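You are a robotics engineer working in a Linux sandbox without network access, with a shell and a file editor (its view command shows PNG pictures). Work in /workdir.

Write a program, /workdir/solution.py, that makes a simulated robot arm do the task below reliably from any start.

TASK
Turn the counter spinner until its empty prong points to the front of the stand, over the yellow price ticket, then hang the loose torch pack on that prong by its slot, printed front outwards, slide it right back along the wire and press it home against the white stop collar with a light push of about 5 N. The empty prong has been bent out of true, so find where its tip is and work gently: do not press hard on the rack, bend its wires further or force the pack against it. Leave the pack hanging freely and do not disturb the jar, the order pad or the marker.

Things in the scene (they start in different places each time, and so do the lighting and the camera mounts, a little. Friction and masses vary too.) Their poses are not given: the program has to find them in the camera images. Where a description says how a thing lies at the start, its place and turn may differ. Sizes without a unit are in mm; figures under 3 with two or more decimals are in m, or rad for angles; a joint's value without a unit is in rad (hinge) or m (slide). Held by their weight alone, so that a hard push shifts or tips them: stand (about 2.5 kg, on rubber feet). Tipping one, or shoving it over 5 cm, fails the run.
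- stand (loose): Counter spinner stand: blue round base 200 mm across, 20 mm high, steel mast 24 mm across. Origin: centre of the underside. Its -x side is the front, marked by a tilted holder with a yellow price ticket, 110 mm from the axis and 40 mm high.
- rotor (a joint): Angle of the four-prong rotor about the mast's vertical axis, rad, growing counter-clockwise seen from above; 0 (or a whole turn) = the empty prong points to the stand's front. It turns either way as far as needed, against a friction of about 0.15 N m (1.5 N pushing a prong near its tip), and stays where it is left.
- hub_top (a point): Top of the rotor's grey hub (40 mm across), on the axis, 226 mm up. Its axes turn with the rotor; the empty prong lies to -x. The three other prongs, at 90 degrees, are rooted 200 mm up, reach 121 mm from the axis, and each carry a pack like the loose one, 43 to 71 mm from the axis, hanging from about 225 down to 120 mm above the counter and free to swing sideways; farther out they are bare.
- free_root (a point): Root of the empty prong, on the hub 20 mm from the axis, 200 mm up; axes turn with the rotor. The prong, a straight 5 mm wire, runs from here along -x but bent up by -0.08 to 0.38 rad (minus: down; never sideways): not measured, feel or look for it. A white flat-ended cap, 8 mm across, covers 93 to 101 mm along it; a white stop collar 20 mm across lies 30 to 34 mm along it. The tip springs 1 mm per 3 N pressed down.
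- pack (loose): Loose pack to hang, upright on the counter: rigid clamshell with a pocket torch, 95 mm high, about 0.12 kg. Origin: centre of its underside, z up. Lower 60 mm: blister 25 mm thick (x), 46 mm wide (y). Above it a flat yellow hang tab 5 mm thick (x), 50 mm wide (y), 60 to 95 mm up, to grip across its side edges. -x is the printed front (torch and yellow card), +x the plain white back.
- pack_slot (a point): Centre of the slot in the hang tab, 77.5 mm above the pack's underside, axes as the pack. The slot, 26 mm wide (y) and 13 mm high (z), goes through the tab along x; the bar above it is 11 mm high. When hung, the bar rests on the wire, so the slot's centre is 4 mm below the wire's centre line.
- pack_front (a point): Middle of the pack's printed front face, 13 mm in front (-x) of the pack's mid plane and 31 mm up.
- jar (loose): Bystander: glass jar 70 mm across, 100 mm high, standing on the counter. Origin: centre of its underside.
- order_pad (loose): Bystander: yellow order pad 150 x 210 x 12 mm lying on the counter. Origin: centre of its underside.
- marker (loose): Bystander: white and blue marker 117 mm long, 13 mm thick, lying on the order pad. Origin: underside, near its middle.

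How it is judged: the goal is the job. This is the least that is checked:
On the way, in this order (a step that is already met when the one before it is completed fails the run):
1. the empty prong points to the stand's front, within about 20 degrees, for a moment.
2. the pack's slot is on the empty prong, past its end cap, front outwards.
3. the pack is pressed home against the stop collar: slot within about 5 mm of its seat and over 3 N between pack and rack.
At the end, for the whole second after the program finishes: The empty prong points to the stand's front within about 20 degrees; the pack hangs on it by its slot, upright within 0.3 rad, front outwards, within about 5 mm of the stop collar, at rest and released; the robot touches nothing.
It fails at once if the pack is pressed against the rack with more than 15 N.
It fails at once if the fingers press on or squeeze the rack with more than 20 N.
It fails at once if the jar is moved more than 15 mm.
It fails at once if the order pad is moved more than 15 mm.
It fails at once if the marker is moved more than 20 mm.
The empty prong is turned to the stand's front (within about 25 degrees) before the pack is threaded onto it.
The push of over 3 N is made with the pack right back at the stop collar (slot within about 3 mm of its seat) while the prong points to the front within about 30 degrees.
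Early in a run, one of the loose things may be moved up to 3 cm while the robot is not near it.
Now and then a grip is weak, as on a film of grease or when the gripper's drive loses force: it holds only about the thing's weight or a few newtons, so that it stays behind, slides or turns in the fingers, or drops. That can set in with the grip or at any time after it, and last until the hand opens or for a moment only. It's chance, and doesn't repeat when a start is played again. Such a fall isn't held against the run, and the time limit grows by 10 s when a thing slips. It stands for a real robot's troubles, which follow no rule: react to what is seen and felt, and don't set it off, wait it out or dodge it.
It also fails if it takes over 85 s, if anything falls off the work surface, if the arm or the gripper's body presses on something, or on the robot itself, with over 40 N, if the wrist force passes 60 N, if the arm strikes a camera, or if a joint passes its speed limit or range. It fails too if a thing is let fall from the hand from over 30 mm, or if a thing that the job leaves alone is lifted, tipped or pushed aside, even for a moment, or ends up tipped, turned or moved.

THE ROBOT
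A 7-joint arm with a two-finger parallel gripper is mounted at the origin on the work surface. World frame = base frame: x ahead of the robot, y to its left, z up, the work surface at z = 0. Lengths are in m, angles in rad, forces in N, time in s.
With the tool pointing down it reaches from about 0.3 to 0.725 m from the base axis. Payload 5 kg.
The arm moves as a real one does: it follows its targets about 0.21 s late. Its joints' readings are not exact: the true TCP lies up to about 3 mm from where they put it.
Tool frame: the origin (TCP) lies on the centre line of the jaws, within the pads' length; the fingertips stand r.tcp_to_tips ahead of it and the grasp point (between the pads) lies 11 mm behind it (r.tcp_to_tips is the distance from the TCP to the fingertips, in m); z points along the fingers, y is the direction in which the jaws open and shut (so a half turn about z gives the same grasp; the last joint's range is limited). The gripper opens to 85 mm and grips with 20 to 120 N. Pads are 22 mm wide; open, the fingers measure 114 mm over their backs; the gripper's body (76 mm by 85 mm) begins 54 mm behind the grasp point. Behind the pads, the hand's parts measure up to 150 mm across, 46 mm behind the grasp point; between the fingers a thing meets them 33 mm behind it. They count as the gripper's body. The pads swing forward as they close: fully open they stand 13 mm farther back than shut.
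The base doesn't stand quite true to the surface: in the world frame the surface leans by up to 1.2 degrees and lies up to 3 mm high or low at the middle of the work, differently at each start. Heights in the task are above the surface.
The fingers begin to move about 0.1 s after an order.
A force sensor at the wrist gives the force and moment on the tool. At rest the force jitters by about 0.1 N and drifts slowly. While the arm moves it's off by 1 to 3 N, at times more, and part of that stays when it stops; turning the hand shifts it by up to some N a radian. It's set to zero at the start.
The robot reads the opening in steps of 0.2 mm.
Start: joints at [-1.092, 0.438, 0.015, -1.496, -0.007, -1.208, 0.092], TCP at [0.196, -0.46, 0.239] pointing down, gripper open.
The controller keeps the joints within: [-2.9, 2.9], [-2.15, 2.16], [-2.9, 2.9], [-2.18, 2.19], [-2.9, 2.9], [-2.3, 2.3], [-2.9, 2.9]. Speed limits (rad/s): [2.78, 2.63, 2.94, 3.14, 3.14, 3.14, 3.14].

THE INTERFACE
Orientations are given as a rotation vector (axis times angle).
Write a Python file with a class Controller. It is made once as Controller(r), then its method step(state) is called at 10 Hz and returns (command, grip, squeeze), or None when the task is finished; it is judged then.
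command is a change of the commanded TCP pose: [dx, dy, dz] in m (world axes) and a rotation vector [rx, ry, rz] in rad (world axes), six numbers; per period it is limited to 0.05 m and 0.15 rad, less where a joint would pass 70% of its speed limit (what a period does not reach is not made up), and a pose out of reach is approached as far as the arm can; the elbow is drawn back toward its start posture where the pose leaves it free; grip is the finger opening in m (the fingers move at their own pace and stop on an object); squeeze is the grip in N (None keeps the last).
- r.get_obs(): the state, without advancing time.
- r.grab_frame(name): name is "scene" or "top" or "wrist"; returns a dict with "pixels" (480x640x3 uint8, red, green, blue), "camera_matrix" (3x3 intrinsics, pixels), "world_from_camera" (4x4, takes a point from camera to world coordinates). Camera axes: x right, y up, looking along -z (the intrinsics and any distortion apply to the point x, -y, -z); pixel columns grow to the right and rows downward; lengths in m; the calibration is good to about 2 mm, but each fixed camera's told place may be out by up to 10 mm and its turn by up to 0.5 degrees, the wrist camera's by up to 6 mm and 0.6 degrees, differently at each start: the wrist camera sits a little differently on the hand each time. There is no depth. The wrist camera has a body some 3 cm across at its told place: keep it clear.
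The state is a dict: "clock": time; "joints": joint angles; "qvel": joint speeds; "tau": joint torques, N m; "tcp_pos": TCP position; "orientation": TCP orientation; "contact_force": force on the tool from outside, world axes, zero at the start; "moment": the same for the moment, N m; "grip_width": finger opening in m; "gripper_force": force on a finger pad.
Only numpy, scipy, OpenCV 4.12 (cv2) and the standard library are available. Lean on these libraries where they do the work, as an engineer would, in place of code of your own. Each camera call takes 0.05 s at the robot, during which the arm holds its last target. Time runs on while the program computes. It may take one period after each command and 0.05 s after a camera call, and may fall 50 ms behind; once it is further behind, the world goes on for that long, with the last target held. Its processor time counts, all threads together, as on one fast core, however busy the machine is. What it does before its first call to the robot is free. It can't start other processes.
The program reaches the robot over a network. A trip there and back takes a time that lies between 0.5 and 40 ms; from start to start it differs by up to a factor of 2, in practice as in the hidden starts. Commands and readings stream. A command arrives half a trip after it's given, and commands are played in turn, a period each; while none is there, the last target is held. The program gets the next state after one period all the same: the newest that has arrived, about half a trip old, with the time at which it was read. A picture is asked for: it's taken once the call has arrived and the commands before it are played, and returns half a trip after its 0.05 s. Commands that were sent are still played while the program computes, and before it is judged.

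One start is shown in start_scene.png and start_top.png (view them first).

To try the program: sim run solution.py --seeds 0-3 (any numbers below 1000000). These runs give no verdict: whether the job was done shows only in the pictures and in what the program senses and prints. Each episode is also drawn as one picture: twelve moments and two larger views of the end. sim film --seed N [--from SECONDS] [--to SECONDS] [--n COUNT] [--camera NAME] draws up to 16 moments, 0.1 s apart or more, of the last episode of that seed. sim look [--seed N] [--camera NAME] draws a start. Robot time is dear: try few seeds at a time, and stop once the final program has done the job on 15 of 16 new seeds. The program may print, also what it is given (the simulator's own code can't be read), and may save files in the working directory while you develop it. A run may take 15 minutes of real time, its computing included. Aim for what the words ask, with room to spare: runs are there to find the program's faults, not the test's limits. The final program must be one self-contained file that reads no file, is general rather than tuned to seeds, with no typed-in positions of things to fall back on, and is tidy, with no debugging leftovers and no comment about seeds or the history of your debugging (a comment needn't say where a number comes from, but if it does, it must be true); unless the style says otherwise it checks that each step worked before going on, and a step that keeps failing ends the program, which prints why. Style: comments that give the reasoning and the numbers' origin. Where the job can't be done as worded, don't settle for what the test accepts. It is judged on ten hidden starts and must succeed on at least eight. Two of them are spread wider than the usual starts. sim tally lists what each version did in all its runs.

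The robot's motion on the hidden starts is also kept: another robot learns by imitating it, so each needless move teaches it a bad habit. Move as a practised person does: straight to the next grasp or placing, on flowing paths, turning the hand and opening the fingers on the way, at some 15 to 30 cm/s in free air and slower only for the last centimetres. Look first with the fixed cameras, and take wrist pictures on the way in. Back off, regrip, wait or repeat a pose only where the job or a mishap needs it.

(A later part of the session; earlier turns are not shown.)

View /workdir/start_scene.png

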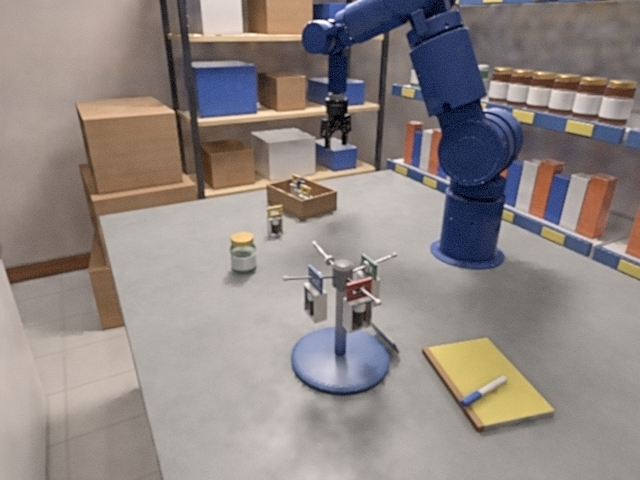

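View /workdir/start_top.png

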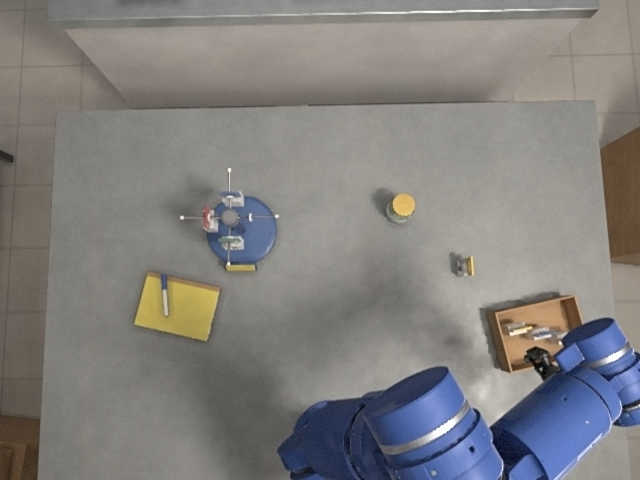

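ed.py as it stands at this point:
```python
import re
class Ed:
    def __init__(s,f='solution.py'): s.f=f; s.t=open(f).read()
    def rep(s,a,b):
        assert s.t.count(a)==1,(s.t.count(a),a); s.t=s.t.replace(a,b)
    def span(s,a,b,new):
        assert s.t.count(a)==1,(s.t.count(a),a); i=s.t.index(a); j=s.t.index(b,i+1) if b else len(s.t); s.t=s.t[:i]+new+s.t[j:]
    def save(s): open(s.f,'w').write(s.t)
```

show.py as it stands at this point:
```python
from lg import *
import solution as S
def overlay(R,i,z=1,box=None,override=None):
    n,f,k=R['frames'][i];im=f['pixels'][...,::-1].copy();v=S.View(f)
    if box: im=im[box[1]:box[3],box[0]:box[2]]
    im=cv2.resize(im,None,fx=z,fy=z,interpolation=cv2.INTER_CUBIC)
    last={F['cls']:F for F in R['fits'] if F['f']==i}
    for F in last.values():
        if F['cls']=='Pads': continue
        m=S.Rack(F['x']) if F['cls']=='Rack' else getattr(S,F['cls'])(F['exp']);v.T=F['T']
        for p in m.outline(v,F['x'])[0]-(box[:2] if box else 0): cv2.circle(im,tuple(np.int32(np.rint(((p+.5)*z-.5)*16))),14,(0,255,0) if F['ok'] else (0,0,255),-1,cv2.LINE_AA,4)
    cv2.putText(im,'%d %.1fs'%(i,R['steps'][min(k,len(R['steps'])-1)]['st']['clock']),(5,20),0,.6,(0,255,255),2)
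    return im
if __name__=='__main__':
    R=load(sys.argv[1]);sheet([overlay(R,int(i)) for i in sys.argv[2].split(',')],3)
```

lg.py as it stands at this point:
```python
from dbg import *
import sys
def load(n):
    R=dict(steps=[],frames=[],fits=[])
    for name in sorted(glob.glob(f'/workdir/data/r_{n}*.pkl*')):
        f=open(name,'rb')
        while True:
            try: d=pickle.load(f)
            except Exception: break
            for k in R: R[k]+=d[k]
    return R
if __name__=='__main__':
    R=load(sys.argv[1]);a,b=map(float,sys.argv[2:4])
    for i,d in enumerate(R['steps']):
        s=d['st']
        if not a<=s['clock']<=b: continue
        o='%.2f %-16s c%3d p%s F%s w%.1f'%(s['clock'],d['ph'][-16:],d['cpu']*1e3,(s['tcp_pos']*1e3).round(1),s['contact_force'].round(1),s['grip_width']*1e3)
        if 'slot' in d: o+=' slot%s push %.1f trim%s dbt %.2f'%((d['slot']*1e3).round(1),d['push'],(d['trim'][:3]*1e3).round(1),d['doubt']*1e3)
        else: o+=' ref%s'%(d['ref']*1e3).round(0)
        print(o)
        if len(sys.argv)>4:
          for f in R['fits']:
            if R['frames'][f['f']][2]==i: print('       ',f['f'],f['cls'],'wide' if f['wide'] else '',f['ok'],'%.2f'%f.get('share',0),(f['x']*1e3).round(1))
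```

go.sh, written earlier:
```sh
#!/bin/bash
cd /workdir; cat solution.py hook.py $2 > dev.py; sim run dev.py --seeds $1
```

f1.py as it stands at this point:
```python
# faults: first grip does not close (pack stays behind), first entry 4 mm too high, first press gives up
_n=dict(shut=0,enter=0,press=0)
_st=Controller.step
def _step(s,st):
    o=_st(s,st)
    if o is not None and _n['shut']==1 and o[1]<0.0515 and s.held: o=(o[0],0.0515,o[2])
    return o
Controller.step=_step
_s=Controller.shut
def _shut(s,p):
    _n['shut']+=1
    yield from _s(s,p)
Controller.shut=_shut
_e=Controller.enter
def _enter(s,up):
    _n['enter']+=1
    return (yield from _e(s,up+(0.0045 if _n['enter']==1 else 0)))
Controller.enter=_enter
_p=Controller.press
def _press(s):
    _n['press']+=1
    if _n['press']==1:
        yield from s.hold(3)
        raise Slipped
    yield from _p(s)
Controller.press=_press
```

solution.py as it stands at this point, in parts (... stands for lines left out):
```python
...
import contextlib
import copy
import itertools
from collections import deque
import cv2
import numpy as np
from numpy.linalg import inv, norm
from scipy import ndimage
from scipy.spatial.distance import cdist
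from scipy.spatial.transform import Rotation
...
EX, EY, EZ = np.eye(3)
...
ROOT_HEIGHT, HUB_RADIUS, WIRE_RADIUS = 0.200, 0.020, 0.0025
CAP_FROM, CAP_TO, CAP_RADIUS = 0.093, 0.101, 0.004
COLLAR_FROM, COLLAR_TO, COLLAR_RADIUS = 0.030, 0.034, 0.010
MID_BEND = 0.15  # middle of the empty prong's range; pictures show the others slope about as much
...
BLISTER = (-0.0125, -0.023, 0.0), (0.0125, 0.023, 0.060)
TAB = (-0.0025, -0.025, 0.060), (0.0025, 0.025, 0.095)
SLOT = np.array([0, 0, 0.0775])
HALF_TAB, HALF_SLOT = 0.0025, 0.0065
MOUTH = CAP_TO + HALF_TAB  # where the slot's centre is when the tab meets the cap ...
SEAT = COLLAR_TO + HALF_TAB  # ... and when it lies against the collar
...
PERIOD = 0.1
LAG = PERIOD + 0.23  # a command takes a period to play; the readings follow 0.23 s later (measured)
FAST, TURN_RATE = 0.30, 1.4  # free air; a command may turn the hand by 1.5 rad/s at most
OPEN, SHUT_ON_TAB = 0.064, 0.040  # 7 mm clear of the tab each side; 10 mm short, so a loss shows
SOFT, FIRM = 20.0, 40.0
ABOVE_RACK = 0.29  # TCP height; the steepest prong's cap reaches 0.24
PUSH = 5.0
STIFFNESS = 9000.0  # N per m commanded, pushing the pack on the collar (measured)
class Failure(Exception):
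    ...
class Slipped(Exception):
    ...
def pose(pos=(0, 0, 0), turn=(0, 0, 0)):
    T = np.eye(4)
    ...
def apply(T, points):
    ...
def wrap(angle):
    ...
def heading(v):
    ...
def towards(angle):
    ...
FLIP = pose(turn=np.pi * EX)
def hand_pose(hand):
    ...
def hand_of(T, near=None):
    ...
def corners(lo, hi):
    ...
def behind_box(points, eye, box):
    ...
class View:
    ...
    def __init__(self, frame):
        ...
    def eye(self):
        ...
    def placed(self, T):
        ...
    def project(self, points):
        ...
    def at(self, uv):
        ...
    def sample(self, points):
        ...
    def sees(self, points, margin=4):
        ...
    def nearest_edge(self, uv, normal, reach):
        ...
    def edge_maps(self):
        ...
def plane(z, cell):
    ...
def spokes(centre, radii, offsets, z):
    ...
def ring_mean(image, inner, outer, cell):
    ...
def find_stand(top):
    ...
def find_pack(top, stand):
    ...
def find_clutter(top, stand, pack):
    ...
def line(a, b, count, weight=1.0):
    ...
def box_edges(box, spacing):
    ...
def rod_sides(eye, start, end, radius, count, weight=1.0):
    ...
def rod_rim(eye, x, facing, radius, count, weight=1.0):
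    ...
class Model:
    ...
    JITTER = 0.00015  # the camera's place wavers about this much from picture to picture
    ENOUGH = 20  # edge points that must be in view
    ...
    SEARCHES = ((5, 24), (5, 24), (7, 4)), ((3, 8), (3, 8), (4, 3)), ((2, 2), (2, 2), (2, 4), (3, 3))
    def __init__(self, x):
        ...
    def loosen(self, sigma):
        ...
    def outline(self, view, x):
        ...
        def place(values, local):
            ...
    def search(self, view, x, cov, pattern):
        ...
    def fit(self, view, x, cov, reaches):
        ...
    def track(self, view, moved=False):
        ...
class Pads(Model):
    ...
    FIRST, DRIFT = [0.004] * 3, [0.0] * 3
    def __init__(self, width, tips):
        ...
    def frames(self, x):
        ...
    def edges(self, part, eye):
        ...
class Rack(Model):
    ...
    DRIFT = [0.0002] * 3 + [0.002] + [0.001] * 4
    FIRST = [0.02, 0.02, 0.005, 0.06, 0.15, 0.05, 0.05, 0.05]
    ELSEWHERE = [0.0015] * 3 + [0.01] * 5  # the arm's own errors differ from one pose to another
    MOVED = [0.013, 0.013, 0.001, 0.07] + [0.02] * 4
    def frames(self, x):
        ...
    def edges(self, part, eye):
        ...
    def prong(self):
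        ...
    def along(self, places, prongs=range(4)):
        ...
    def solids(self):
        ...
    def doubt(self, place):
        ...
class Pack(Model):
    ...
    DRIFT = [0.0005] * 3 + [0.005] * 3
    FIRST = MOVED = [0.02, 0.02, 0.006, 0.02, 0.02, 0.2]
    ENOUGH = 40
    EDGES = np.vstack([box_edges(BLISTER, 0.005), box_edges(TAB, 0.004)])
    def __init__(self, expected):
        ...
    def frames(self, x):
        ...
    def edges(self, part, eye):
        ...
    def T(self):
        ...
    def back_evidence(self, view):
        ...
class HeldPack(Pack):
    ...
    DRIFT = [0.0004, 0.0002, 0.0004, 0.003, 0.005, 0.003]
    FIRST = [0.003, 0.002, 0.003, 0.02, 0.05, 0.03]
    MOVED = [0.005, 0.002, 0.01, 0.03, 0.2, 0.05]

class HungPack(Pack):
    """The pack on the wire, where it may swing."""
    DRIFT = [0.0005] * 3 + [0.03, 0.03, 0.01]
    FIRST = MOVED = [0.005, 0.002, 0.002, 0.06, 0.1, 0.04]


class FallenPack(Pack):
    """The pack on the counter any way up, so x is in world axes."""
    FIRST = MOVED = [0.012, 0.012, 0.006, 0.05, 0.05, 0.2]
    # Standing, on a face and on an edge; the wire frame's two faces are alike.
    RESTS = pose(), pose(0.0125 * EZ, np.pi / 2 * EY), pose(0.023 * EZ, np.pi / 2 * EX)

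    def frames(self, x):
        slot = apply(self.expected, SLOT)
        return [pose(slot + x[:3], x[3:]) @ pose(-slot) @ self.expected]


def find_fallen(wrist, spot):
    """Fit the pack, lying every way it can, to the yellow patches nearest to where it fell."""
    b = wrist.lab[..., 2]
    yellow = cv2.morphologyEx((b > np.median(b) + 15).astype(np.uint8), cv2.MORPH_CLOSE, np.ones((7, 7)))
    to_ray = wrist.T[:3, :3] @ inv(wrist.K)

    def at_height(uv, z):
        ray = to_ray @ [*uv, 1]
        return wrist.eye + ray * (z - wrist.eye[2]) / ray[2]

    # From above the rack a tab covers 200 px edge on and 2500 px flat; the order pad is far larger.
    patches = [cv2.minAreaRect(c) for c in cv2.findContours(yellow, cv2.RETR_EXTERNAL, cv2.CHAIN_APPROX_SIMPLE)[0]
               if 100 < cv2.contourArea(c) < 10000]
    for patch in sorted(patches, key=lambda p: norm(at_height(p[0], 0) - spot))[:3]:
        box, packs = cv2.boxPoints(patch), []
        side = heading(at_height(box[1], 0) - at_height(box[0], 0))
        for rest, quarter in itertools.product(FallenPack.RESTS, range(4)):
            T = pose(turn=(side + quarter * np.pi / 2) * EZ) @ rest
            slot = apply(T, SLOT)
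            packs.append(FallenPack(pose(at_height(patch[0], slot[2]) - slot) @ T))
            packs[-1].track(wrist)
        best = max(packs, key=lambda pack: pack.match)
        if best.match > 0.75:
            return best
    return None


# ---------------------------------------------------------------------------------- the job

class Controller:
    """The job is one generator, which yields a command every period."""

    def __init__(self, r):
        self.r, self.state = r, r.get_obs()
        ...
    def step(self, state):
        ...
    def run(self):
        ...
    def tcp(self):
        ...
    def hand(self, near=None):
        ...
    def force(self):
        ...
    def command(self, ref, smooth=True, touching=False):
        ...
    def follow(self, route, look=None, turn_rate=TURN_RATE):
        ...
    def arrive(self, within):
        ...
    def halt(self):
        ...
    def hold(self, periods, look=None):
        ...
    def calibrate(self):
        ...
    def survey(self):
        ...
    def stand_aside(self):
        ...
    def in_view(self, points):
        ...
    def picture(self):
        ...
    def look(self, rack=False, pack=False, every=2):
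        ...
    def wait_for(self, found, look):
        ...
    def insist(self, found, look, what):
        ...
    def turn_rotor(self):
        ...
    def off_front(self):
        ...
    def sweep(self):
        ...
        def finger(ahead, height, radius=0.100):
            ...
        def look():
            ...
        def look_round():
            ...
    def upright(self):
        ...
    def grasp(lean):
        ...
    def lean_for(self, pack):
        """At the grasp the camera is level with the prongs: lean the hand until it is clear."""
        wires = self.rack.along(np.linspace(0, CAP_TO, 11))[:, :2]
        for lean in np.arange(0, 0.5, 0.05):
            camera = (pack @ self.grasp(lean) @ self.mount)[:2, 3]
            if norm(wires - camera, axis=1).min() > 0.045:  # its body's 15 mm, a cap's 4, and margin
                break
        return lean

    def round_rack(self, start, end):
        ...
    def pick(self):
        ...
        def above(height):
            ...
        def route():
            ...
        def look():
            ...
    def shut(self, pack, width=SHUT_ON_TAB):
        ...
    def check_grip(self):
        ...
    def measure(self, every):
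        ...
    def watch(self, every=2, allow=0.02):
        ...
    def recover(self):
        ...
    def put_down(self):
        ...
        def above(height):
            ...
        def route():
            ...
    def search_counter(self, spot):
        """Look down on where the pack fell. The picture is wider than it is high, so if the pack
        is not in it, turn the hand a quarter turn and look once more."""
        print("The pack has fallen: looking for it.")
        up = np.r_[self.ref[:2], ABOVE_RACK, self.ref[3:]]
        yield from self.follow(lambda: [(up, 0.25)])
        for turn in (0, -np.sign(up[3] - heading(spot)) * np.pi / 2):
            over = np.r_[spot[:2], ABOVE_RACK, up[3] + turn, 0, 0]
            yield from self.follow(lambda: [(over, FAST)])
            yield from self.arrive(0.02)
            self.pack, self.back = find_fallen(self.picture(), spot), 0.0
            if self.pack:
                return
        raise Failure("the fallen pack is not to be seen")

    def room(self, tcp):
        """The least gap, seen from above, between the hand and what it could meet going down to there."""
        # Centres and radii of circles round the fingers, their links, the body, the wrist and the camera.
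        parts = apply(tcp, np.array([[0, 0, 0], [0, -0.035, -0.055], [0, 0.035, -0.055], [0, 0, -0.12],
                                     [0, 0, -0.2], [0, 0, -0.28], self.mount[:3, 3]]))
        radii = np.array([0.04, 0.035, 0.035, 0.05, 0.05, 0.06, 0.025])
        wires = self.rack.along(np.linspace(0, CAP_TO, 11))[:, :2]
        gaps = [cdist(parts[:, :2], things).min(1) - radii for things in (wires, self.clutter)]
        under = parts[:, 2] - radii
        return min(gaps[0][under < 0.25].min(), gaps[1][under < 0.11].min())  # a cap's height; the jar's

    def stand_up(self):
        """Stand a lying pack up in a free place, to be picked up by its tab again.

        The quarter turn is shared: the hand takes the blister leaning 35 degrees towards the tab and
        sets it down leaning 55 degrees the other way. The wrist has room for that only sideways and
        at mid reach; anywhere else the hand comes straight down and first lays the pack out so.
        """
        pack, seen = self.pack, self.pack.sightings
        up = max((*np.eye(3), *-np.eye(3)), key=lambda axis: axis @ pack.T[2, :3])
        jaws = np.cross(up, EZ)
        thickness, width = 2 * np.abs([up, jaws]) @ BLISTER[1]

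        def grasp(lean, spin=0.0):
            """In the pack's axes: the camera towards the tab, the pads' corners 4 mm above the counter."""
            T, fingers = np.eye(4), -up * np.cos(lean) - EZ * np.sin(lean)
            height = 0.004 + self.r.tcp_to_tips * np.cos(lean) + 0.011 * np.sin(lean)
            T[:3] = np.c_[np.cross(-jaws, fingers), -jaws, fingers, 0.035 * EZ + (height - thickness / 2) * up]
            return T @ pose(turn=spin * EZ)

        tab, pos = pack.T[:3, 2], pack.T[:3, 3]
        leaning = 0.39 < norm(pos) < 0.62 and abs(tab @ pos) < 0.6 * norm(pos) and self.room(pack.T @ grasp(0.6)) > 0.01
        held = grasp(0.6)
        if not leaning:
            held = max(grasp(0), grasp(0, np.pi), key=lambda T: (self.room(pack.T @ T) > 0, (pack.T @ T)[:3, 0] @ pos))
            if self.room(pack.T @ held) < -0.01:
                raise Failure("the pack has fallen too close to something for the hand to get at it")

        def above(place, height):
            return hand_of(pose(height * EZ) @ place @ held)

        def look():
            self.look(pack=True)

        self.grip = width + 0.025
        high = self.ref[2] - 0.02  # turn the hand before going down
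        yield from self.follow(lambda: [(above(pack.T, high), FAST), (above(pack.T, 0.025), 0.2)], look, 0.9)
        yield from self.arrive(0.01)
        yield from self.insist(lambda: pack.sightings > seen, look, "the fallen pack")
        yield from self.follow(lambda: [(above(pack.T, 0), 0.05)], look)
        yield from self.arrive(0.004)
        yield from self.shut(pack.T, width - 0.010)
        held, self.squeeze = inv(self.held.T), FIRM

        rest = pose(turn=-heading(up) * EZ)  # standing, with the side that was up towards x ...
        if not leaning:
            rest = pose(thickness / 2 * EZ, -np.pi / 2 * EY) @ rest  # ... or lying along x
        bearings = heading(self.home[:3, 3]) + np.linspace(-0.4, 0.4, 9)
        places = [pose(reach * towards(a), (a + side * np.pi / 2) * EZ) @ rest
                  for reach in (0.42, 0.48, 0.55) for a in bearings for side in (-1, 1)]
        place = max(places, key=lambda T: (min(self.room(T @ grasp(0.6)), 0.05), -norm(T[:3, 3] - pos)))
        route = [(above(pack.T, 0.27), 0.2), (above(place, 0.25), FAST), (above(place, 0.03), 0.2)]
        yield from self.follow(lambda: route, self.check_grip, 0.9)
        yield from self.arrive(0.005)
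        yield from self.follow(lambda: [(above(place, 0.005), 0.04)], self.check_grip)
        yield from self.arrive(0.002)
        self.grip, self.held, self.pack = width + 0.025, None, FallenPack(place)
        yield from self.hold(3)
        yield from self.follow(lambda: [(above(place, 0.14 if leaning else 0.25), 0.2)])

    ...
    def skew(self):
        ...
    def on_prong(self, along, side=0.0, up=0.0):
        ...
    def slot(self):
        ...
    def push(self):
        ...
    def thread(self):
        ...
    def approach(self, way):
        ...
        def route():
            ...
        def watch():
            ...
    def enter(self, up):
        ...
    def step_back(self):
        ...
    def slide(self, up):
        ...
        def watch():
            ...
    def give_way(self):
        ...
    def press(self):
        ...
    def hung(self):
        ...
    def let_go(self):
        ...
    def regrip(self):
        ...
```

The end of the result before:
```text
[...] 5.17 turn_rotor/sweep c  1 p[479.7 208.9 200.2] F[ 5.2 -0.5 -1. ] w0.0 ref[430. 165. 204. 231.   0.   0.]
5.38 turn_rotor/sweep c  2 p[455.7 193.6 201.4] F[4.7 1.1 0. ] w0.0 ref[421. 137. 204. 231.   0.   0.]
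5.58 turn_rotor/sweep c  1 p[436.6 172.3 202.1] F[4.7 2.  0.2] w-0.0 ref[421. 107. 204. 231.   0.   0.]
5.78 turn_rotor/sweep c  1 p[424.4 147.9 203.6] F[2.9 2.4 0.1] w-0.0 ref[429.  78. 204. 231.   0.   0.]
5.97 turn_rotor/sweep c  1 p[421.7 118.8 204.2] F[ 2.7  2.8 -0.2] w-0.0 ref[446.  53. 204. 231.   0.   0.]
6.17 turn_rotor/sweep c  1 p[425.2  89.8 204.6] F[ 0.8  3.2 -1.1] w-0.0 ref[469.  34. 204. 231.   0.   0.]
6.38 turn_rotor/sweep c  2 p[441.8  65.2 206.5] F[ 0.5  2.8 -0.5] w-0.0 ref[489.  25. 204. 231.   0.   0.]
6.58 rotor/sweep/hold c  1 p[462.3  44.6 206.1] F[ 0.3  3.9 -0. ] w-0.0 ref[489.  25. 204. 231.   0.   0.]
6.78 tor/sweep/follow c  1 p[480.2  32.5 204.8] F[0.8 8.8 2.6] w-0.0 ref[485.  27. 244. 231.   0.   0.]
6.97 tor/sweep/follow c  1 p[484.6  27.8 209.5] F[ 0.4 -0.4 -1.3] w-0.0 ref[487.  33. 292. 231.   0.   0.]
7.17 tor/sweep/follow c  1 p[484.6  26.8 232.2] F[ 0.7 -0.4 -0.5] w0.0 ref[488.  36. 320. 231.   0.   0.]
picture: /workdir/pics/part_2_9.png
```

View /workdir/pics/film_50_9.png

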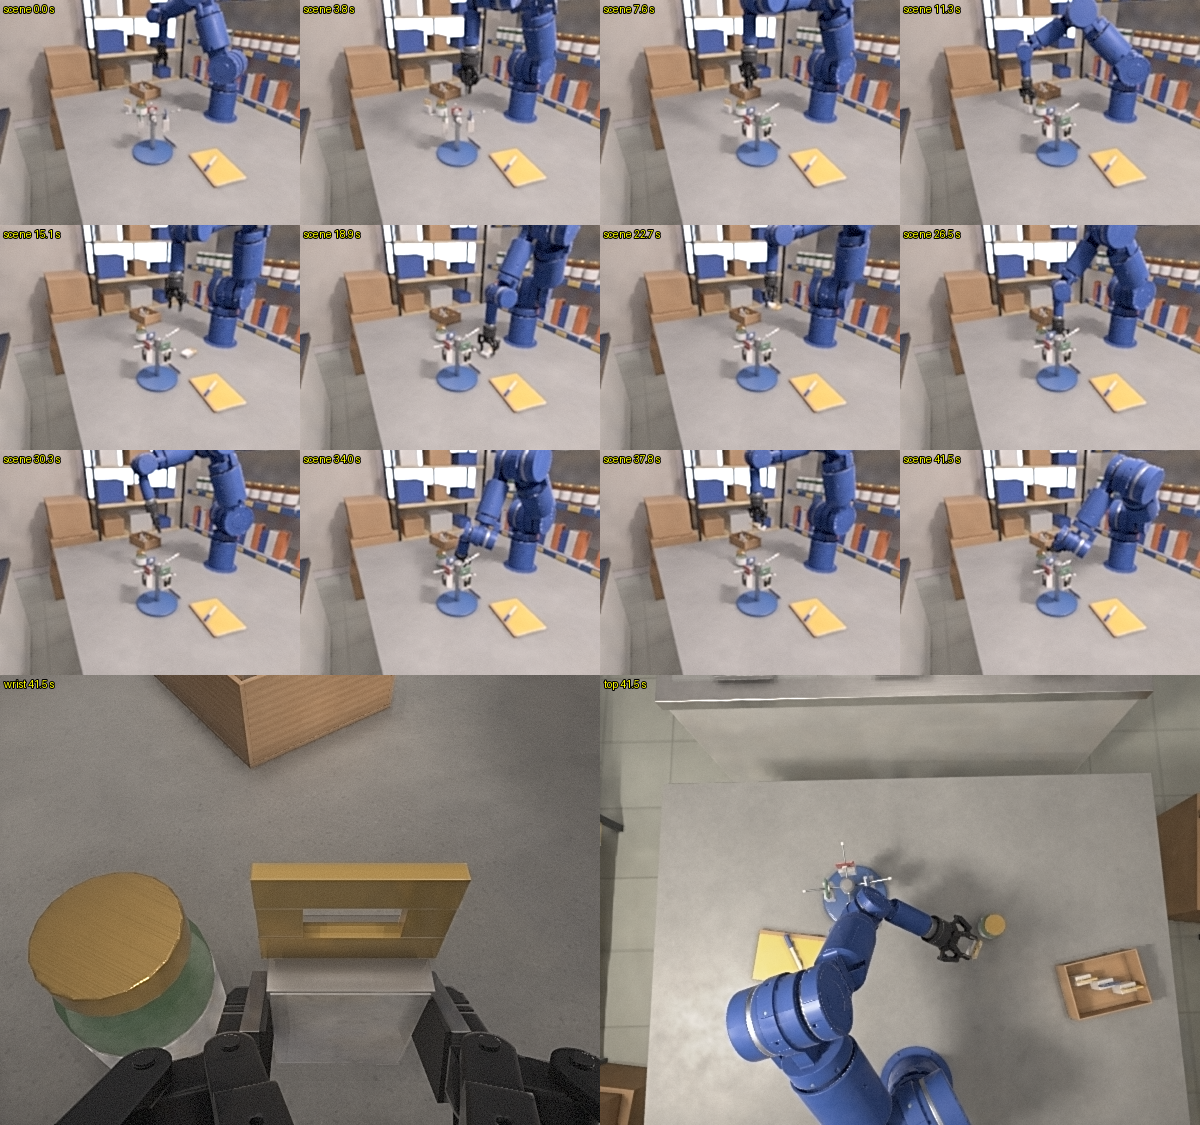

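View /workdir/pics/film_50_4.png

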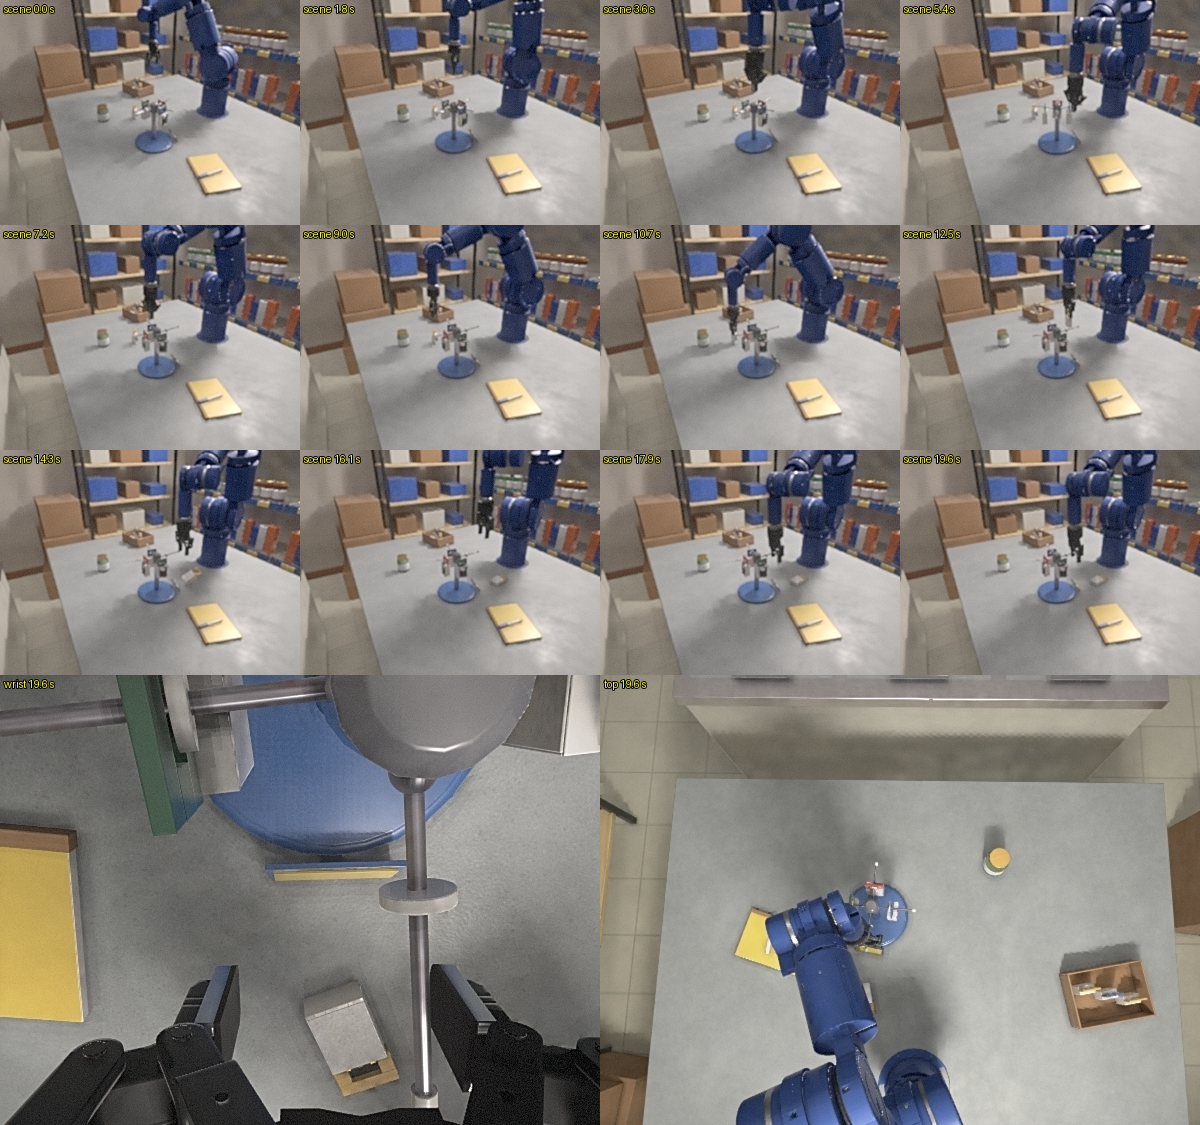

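```bash
cd /workdir && export OPENBLAS_NUM_THREADS=1; python3 - <<'E'
from ed import Ed
e=Ed()
e.span("def find_fallen(wrist, spot):","# ---------------------------------------------------------------------------------- the job",'''def find_fallen(wrist, spot, stand):
    """Fit the pack, lying every way it can, to the yellow patches nearest to where it fell."""
    b = wrist.lab[..., 2]
    yellow = cv2.morphologyEx((b > np.median(b) + 12).astype(np.uint8), cv2.MORPH_CLOSE, np.ones((7, 7)))
    outlines = cv2.findContours(yellow, cv2.RETR_EXTERNAL, cv2.CHAIN_APPROX_SIMPLE)[0]

    def at_height(uv, z):
        ray = wrist.T[:3, :3] @ inv(wrist.K) @ [*uv, 1]
        return wrist.eye + ray * (z - wrist.eye[2]) / ray[2]

    # From above the rack a tab covers some 200 px edge on and 2500 px flat; the order pad is far
    # larger. The ticket, 110 mm from the stand's axis, would pass for a standing pack's tab.
    patches = [cv2.minAreaRect(c) for c in outlines if 100 < cv2.contourArea(c) < 10000]
    patches = [p for p in patches if norm(at_height(p[0], 0.04)[:2] - stand) > 0.125]
    packs = []
    for patch in sorted(patches, key=lambda p: norm(at_height(p[0], 0) - spot))[:2]:
        box = cv2.boxPoints(patch)
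        side = heading(at_height(box[1], 0) - at_height(box[0], 0))
        for rest, quarter in itertools.product(FallenPack.RESTS, range(4)):
            T = pose(turn=(side + quarter * np.pi / 2) * EZ) @ rest
            slot = apply(T, SLOT)
            packs.append(FallenPack(pose(at_height(patch[0], slot[2]) - slot) @ T))
    return max((pack for pack in packs if pack.track(wrist)), key=lambda pack: pack.match, default=None)


''')
e.rep("find_fallen(self.picture(), spot)","find_fallen(self.picture(), spot, self.rack.x[:2])")
e.span("        # Centres and radii of circles","        wires = self.rack.along(np.linspace(0, CAP_TO, 11))[:, :2]\n        gaps",'''        # Circles round the camera, the fingers' links, and the hand's axis from fingertips to wrist.
        axis = np.outer([0, 0.12, 0.2, 0.28, 0.36], -EZ)
        parts = apply(tcp, np.vstack([self.mount[:3, 3], [0, -0.035, -0.055], [0, 0.035, -0.055], axis]))
        radii = np.array([0.025, 0.035, 0.035, 0.04, 0.05, 0.05, 0.06, 0.09])
''')
e.rep("min(self.room(T @ grasp(0.6)), 0.05)","min(self.room(T @ grasp(0.6)), 0.08)")
e.save()
E
cat > t9.py <<'E'
from show import *
import time
ims=[]
for n in ('514_121','586_157','475_016','580_154'):
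    R=load(n)
    for i in sorted({F['f'] for F in R['fits'] if F['cls']=='FallenPack' and sum(G['f']==F['f'] for G in R['fits'])>6}):
        v=S.View(R['frames'][i][1]);v.T=[F for F in R['fits'] if F['f']==i][0]['T'];d=R['steps'][R['frames'][i][2]]
        tcp=S.pose(d['st']['tcp_pos'],d['st']['orientation']);half=.032
        for side in (-1,1): v.solids += [(tcp, ((-0.013, side * half, -0.035), (0.013, side * (half + 0.016), 0.010))),(tcp, ((-0.021, side * 0.012, -0.070), (0.021, side * 0.070, -0.030)))]
        t=time.time();p=S.find_fallen(v,tcp[:3,3]*[1,1,0],d['rack'][:2]);print(n,i,time.time()-t,p and (p.match,p.T.round(2)[:3]))
        im=R['frames'][i][1]['pixels'][...,::-1].copy()
        if p:
            for u in p.outline(v,p.x)[0]: cv2.circle(im,tuple(np.int32(u)),1,(0,255,0),-1)
        ims.append(im)
sheet(ims,2)
# wrist offset behind the TCP, from the logged joints
from scipy.spatial.transform import Rotation as Rot
A=[];b=[]
for d in R['steps'][::5]:
    q=d['st']['joints']*[1,1,1,-1,1,-1,1];M=np.eye(3);c=[]
    for k,ax in enumerate('zyzyzyz'):
        M=M@Rot.from_euler(ax,q[k]).as_matrix()
        if k%2==0:c.append(M[:,2])
    A.append(np.array(c).T);b.append(d['st']['tcp_pos'])
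print(np.linalg.lstsq(np.vstack(A),np.hstack(b),rcond=None)[:2])
E
python3 t9.py
```

View /workdir/pics/a.png

```text
514_121 32 0.45487403869628906 (np.float64(0.9117647058823529), array([[-0.02,  0.19, -0.98,  0.29],
       [ 0.02, -0.98, -0.19,  0.17],
       [-1.  , -0.02,  0.02,  0.02]]))
586_157 27 0.46135973930358887 (np.float64(0.971830985915493), array([[-0.  ,  0.33, -0.94,  0.34],
       [-0.01, -0.94, -0.33,  0.08],
       [-1.  ,  0.01,  0.  ,  0.01]]))
475_016 26 0.9012289047241211 (np.float64(0.8698630136986302), array([[ 0.5 , -0.03,  0.87,  0.5 ],
       [ 0.87, -0.  , -0.5 , -0.24],
       [ 0.01,  1.  ,  0.02,  0.02]]))
580_154 26 0.5047008991241455 (np.float64(0.9384615384615385), array([[-0.  ,  0.29, -0.96,  0.43],
       [-0.  , -0.96, -0.29, -0.05],
       [-1.  ,  0.  ,  0.  ,  0.01]]))
(array([0.2586, 0.4165, 0.3359, 0.2793]), array([0.2678]))
```

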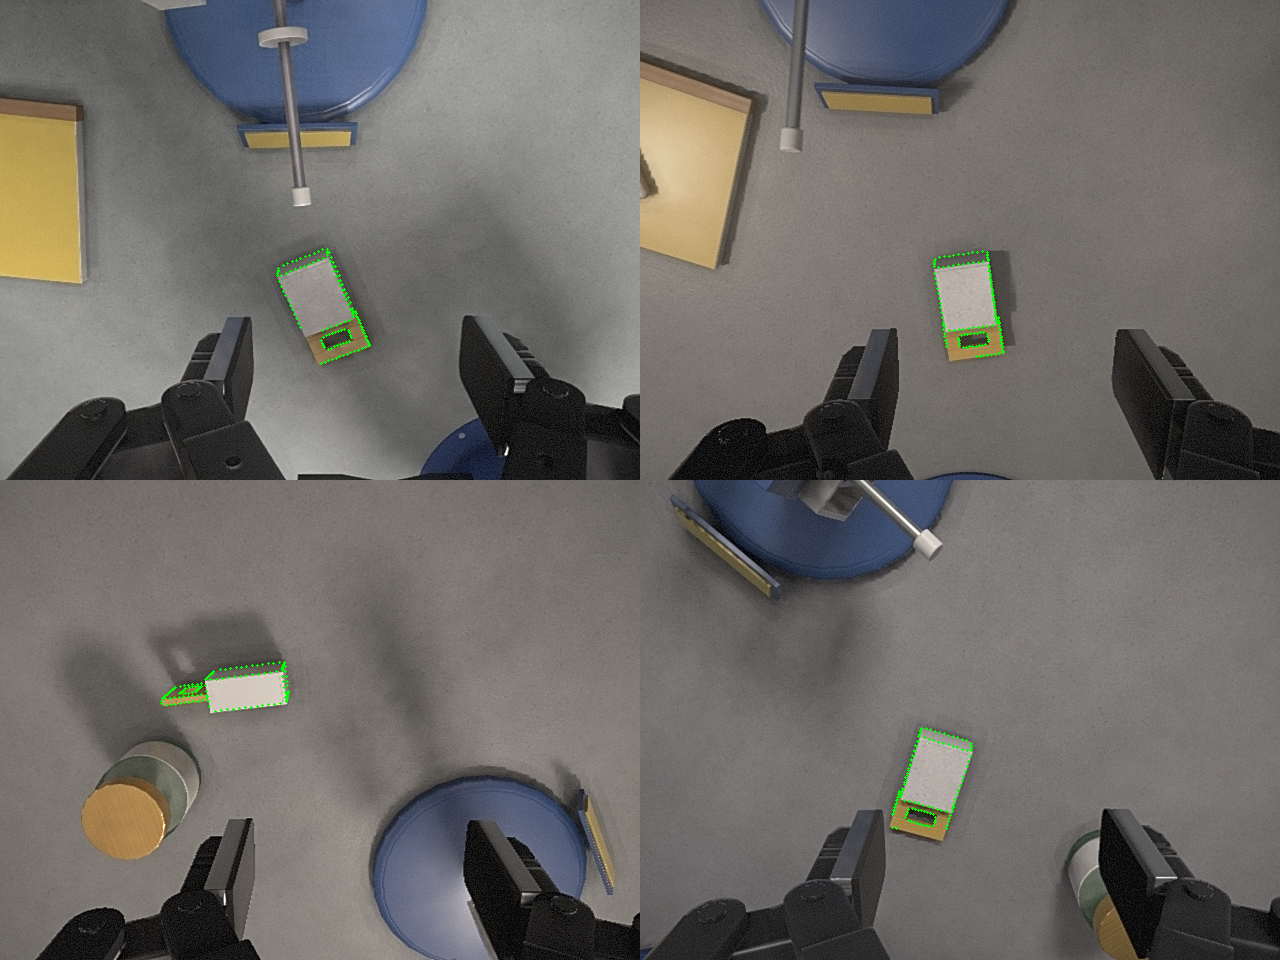

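```bash
cd /workdir && export OPENBLAS_NUM_THREADS=1; python3 - <<'E'
from lg import *
import itertools
from scipy.spatial.transform import Rotation as Rot
R=load('586_157');o=[]
for s in itertools.product([1,-1],repeat=4):
  A=[];b=[]
  for d in R['steps'][::9]:
    q=d['st']['joints']*[1,1,*s,1];M=np.eye(3);c=[]
    for k,ax in enumerate('zyzyzyz'):
        M=M@Rot.from_euler(ax,q[k]).as_matrix()
        if k%2==0:c.append(M[:,2])
    A.append(np.array(c).T);b.append(d['st']['tcp_pos'])
  x,r=np.linalg.lstsq(np.vstack(A),np.hstack(b),rcond=None)[:2];o.append((r[0],x,s))
print(min(o,key=lambda a:a[0]))
from ed import Ed
e=Ed()
e.rep("""    return max((pack for pack in packs if pack.track(wrist)), key=lambda pack: pack.match, default=None)
""","""    fitting = [pack for pack in packs if pack.track(wrist) and pack.match > 0.75]  # true fits reach about 0.9
    return max(fitting, key=lambda pack: pack.match, default=None)
""")
e.save()
E
./go.sh 9,4 f2.py
```

```text
(np.float64(0.12529465249318472), array([0.358 , 0.4274, 0.335 , 0.3814]), (1, -1, 1, -1))
seed 9: ran (59.38 s, 0.49 s of it while the program computed)
  peaks (forces smoothed over 0.04 s; joint_speed as a share of its limit): {'wrist_N': 15.4, 'joint_speed': 0.68}
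  printed:
    586_157
    The pack has slipped in the fingers.
    The pack has fallen: looking for it.
    The pack hangs against the collar.
      sweep@0.0 pick@7.1 thread@10.8 approach@11.2 put_down@13.6 recover@13.8 search_counter@14.0 stand_up@14.9 pick@42.0 thread@47.3 approach@47.7 enter@51.6 slide@53.1 press@54.7 let_go@56.6 end@58.1
    bend 0.353 rotor err -0.5 back -19.48 end slot [-1.7  0.3 -3.9] tilt 0.12 Fmax {'sweep': 4.3, 'thread/f': 8.1, 'enter': 2.2, 'slide': 2.4, 'let_go': 5.4} gf [42. 45.] mouth [[1.1, -1.0], [1.2, -1.6]] seat [[36.9, -0.3, -2.3]] maxpush 5.8
seed 4: ran (59.9 s, 0.4 s of it while the program computed)
  peaks (forces smoothed over 0.04 s; joint_speed as a share of its limit): {'wrist_N': 9.64, 'joint_speed': 0.68}
  printed:
    514_121
    The pack has slipped in the fingers.
    The pack has fallen: looking for it.
    The pack hangs against the collar.
      sweep@0.0 pick@7.4 thread@10.3 approach@10.7 put_down@14.0 recover@14.2 search_counter@14.4 stand_up@15.4 pick@43.1 thread@48.3 approach@48.8 enter@52.3 slide@53.8 press@55.3 let_go@57.1 end@58.6
    bend 0.104 rotor err 6.3 back -20.10 end slot [-0.5 -0.2 -4.2] tilt 0.03 Fmax {'sweep': 10.0, 'thread/f': 1.6, 'enter': 1.5, 'slide': 2.0, 'let_go': 4.6} gf [45. 48.] mouth [[0.7, 0.1], [0.5, -0.2], [0.6, 0.0]] seat [[37.0, -0.1, -2.4]] maxpush 5.6
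seed 4 drawn, picture: /workdir/pics/film_52_4.png
seed 9 drawn, picture: /workdir/pics/film_52_9.png
2 run
```

```bash
cd /workdir && export OPENBLAS_NUM_THREADS=1; sed -i "s/_n\['shut'\]==1 and/False and/" f1.py; ./go.sh 7,12,5 f1.py
```

```text
seed 7: ran (29.81 s, 0.15 s of it while the program computed)
  peaks (forces smoothed over 0.04 s; joint_speed as a share of its limit): {'wrist_N': 9.81, 'joint_speed': 0.42}
  printed:
    580_154
    The slot has not found the cap: looking again.
    The pack has slipped in the fingers.
    The pack hangs against the collar.
      sweep@0.0 pick@6.7 _shut@10.0 thread@10.5 approach@11.0 enter@14.4 step_back@16.2 approach@17.4 enter@20.0 slide@21.4 _press@22.9 recover@23.2 regrip@23.4 _shut@24.3 slide@24.8 regrip@25.3 press@25.6 let_go@27.0 end@28.5
    bend 0.321 rotor err 1.8 back -1.37 end slot [-1.6 -1.9 -3.1] tilt 0.12 Fmax {'sweep': 4.1, 'thread/f': 1.8, 'enter': 9.3, 'slide': 2.3, 'let_go': 9.4} gf [44. 45.] mouth [[-0.0, 4.7], [-0.8, 3.5], [0.2, -0.0], [0.1, 0.0]] seat [[37.2, -2.0, -2.8]] maxpush 8.4
seed 12: ran (37.49 s, 0.48 s of it while the program computed)
  peaks (forces smoothed over 0.04 s; joint_speed as a share of its limit): {'wrist_N': 7.09, 'joint_speed': 0.51}
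  printed:
    490_085
    The slot has not found the cap: looking again.
    The pack has slipped in the fingers.
    The pack has slipped in the fingers.
    The pack hangs against the collar.
      sweep@0.0 pick@6.6 _shut@11.3 thread@11.8 approach@12.4 enter@16.3 step_back@18.0 approach@19.1 enter@21.4 slide@22.9 _press@24.4 recover@24.7 regrip@24.9 _shut@25.9 slide@26.4 regrip@26.7 press@27.0 recover@31.0 regrip@31.2 _shut@32.2 slide@32.8 regrip@33.2 press@33.5 let_go@34.7 end@36.2
    bend 0.015 rotor err -1.0 back -1.77 end slot [-0.6  0.1 -3.1] tilt 0.01 Fmax {'sweep': 3.9, 'thread/f': 1.6, 'enter': 2.8, 'slide': 7.8, 'let_go': 6.6} gf [ 9. 45.] mouth [[-0.2, 6.2], [0.1, 5.0], [-0.0, -0.1], [0.2, -0.1], [0.2, 0.1]] seat [[36.4, 1.0, -3.3]] maxpush 6.1
seed 5: ran (31.63 s, 0.26 s of it while the program computed)
  peaks (forces smoothed over 0.04 s; joint_speed as a share of its limit): {'wrist_N': 5.87, 'joint_speed': 0.29}
  printed:
    463_196
    The slot has not found the cap: looking again.
    The pack has slipped in the fingers.
    The pack hangs against the collar.
      sweep@0.0 pick@6.2 _shut@11.1 thread@11.6 approach@12.0 enter@16.6 step_back@18.4 approach@19.5 enter@22.0 slide@23.4 _press@25.0 recover@25.3 regrip@25.5 _shut@26.4 slide@26.9 regrip@27.4 press@27.7 let_go@28.9 end@30.3
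    bend 0.101 rotor err -2.2 back 1.21 end slot [ 0.1  0.  -4.1] tilt 0.04 Fmax {'sweep': 5.2, 'thread/f': 1.4, 'enter': 3.9, 'slide': 1.5, 'let_go': 4.7} gf [45. 45.] mouth [[-0.2, 4.3], [0.3, -0.2], [0.3, -0.2], [0.1, -0.0]] seat [[36.6, 0.2, -2.8]] maxpush 4.6
seed 5 drawn, picture: /workdir/pics/film_55_5.png
seed 7 drawn, picture: /workdir/pics/film_55_7.png
seed 12 drawn, picture: /workdir/pics/film_55_12.png
3 run
```

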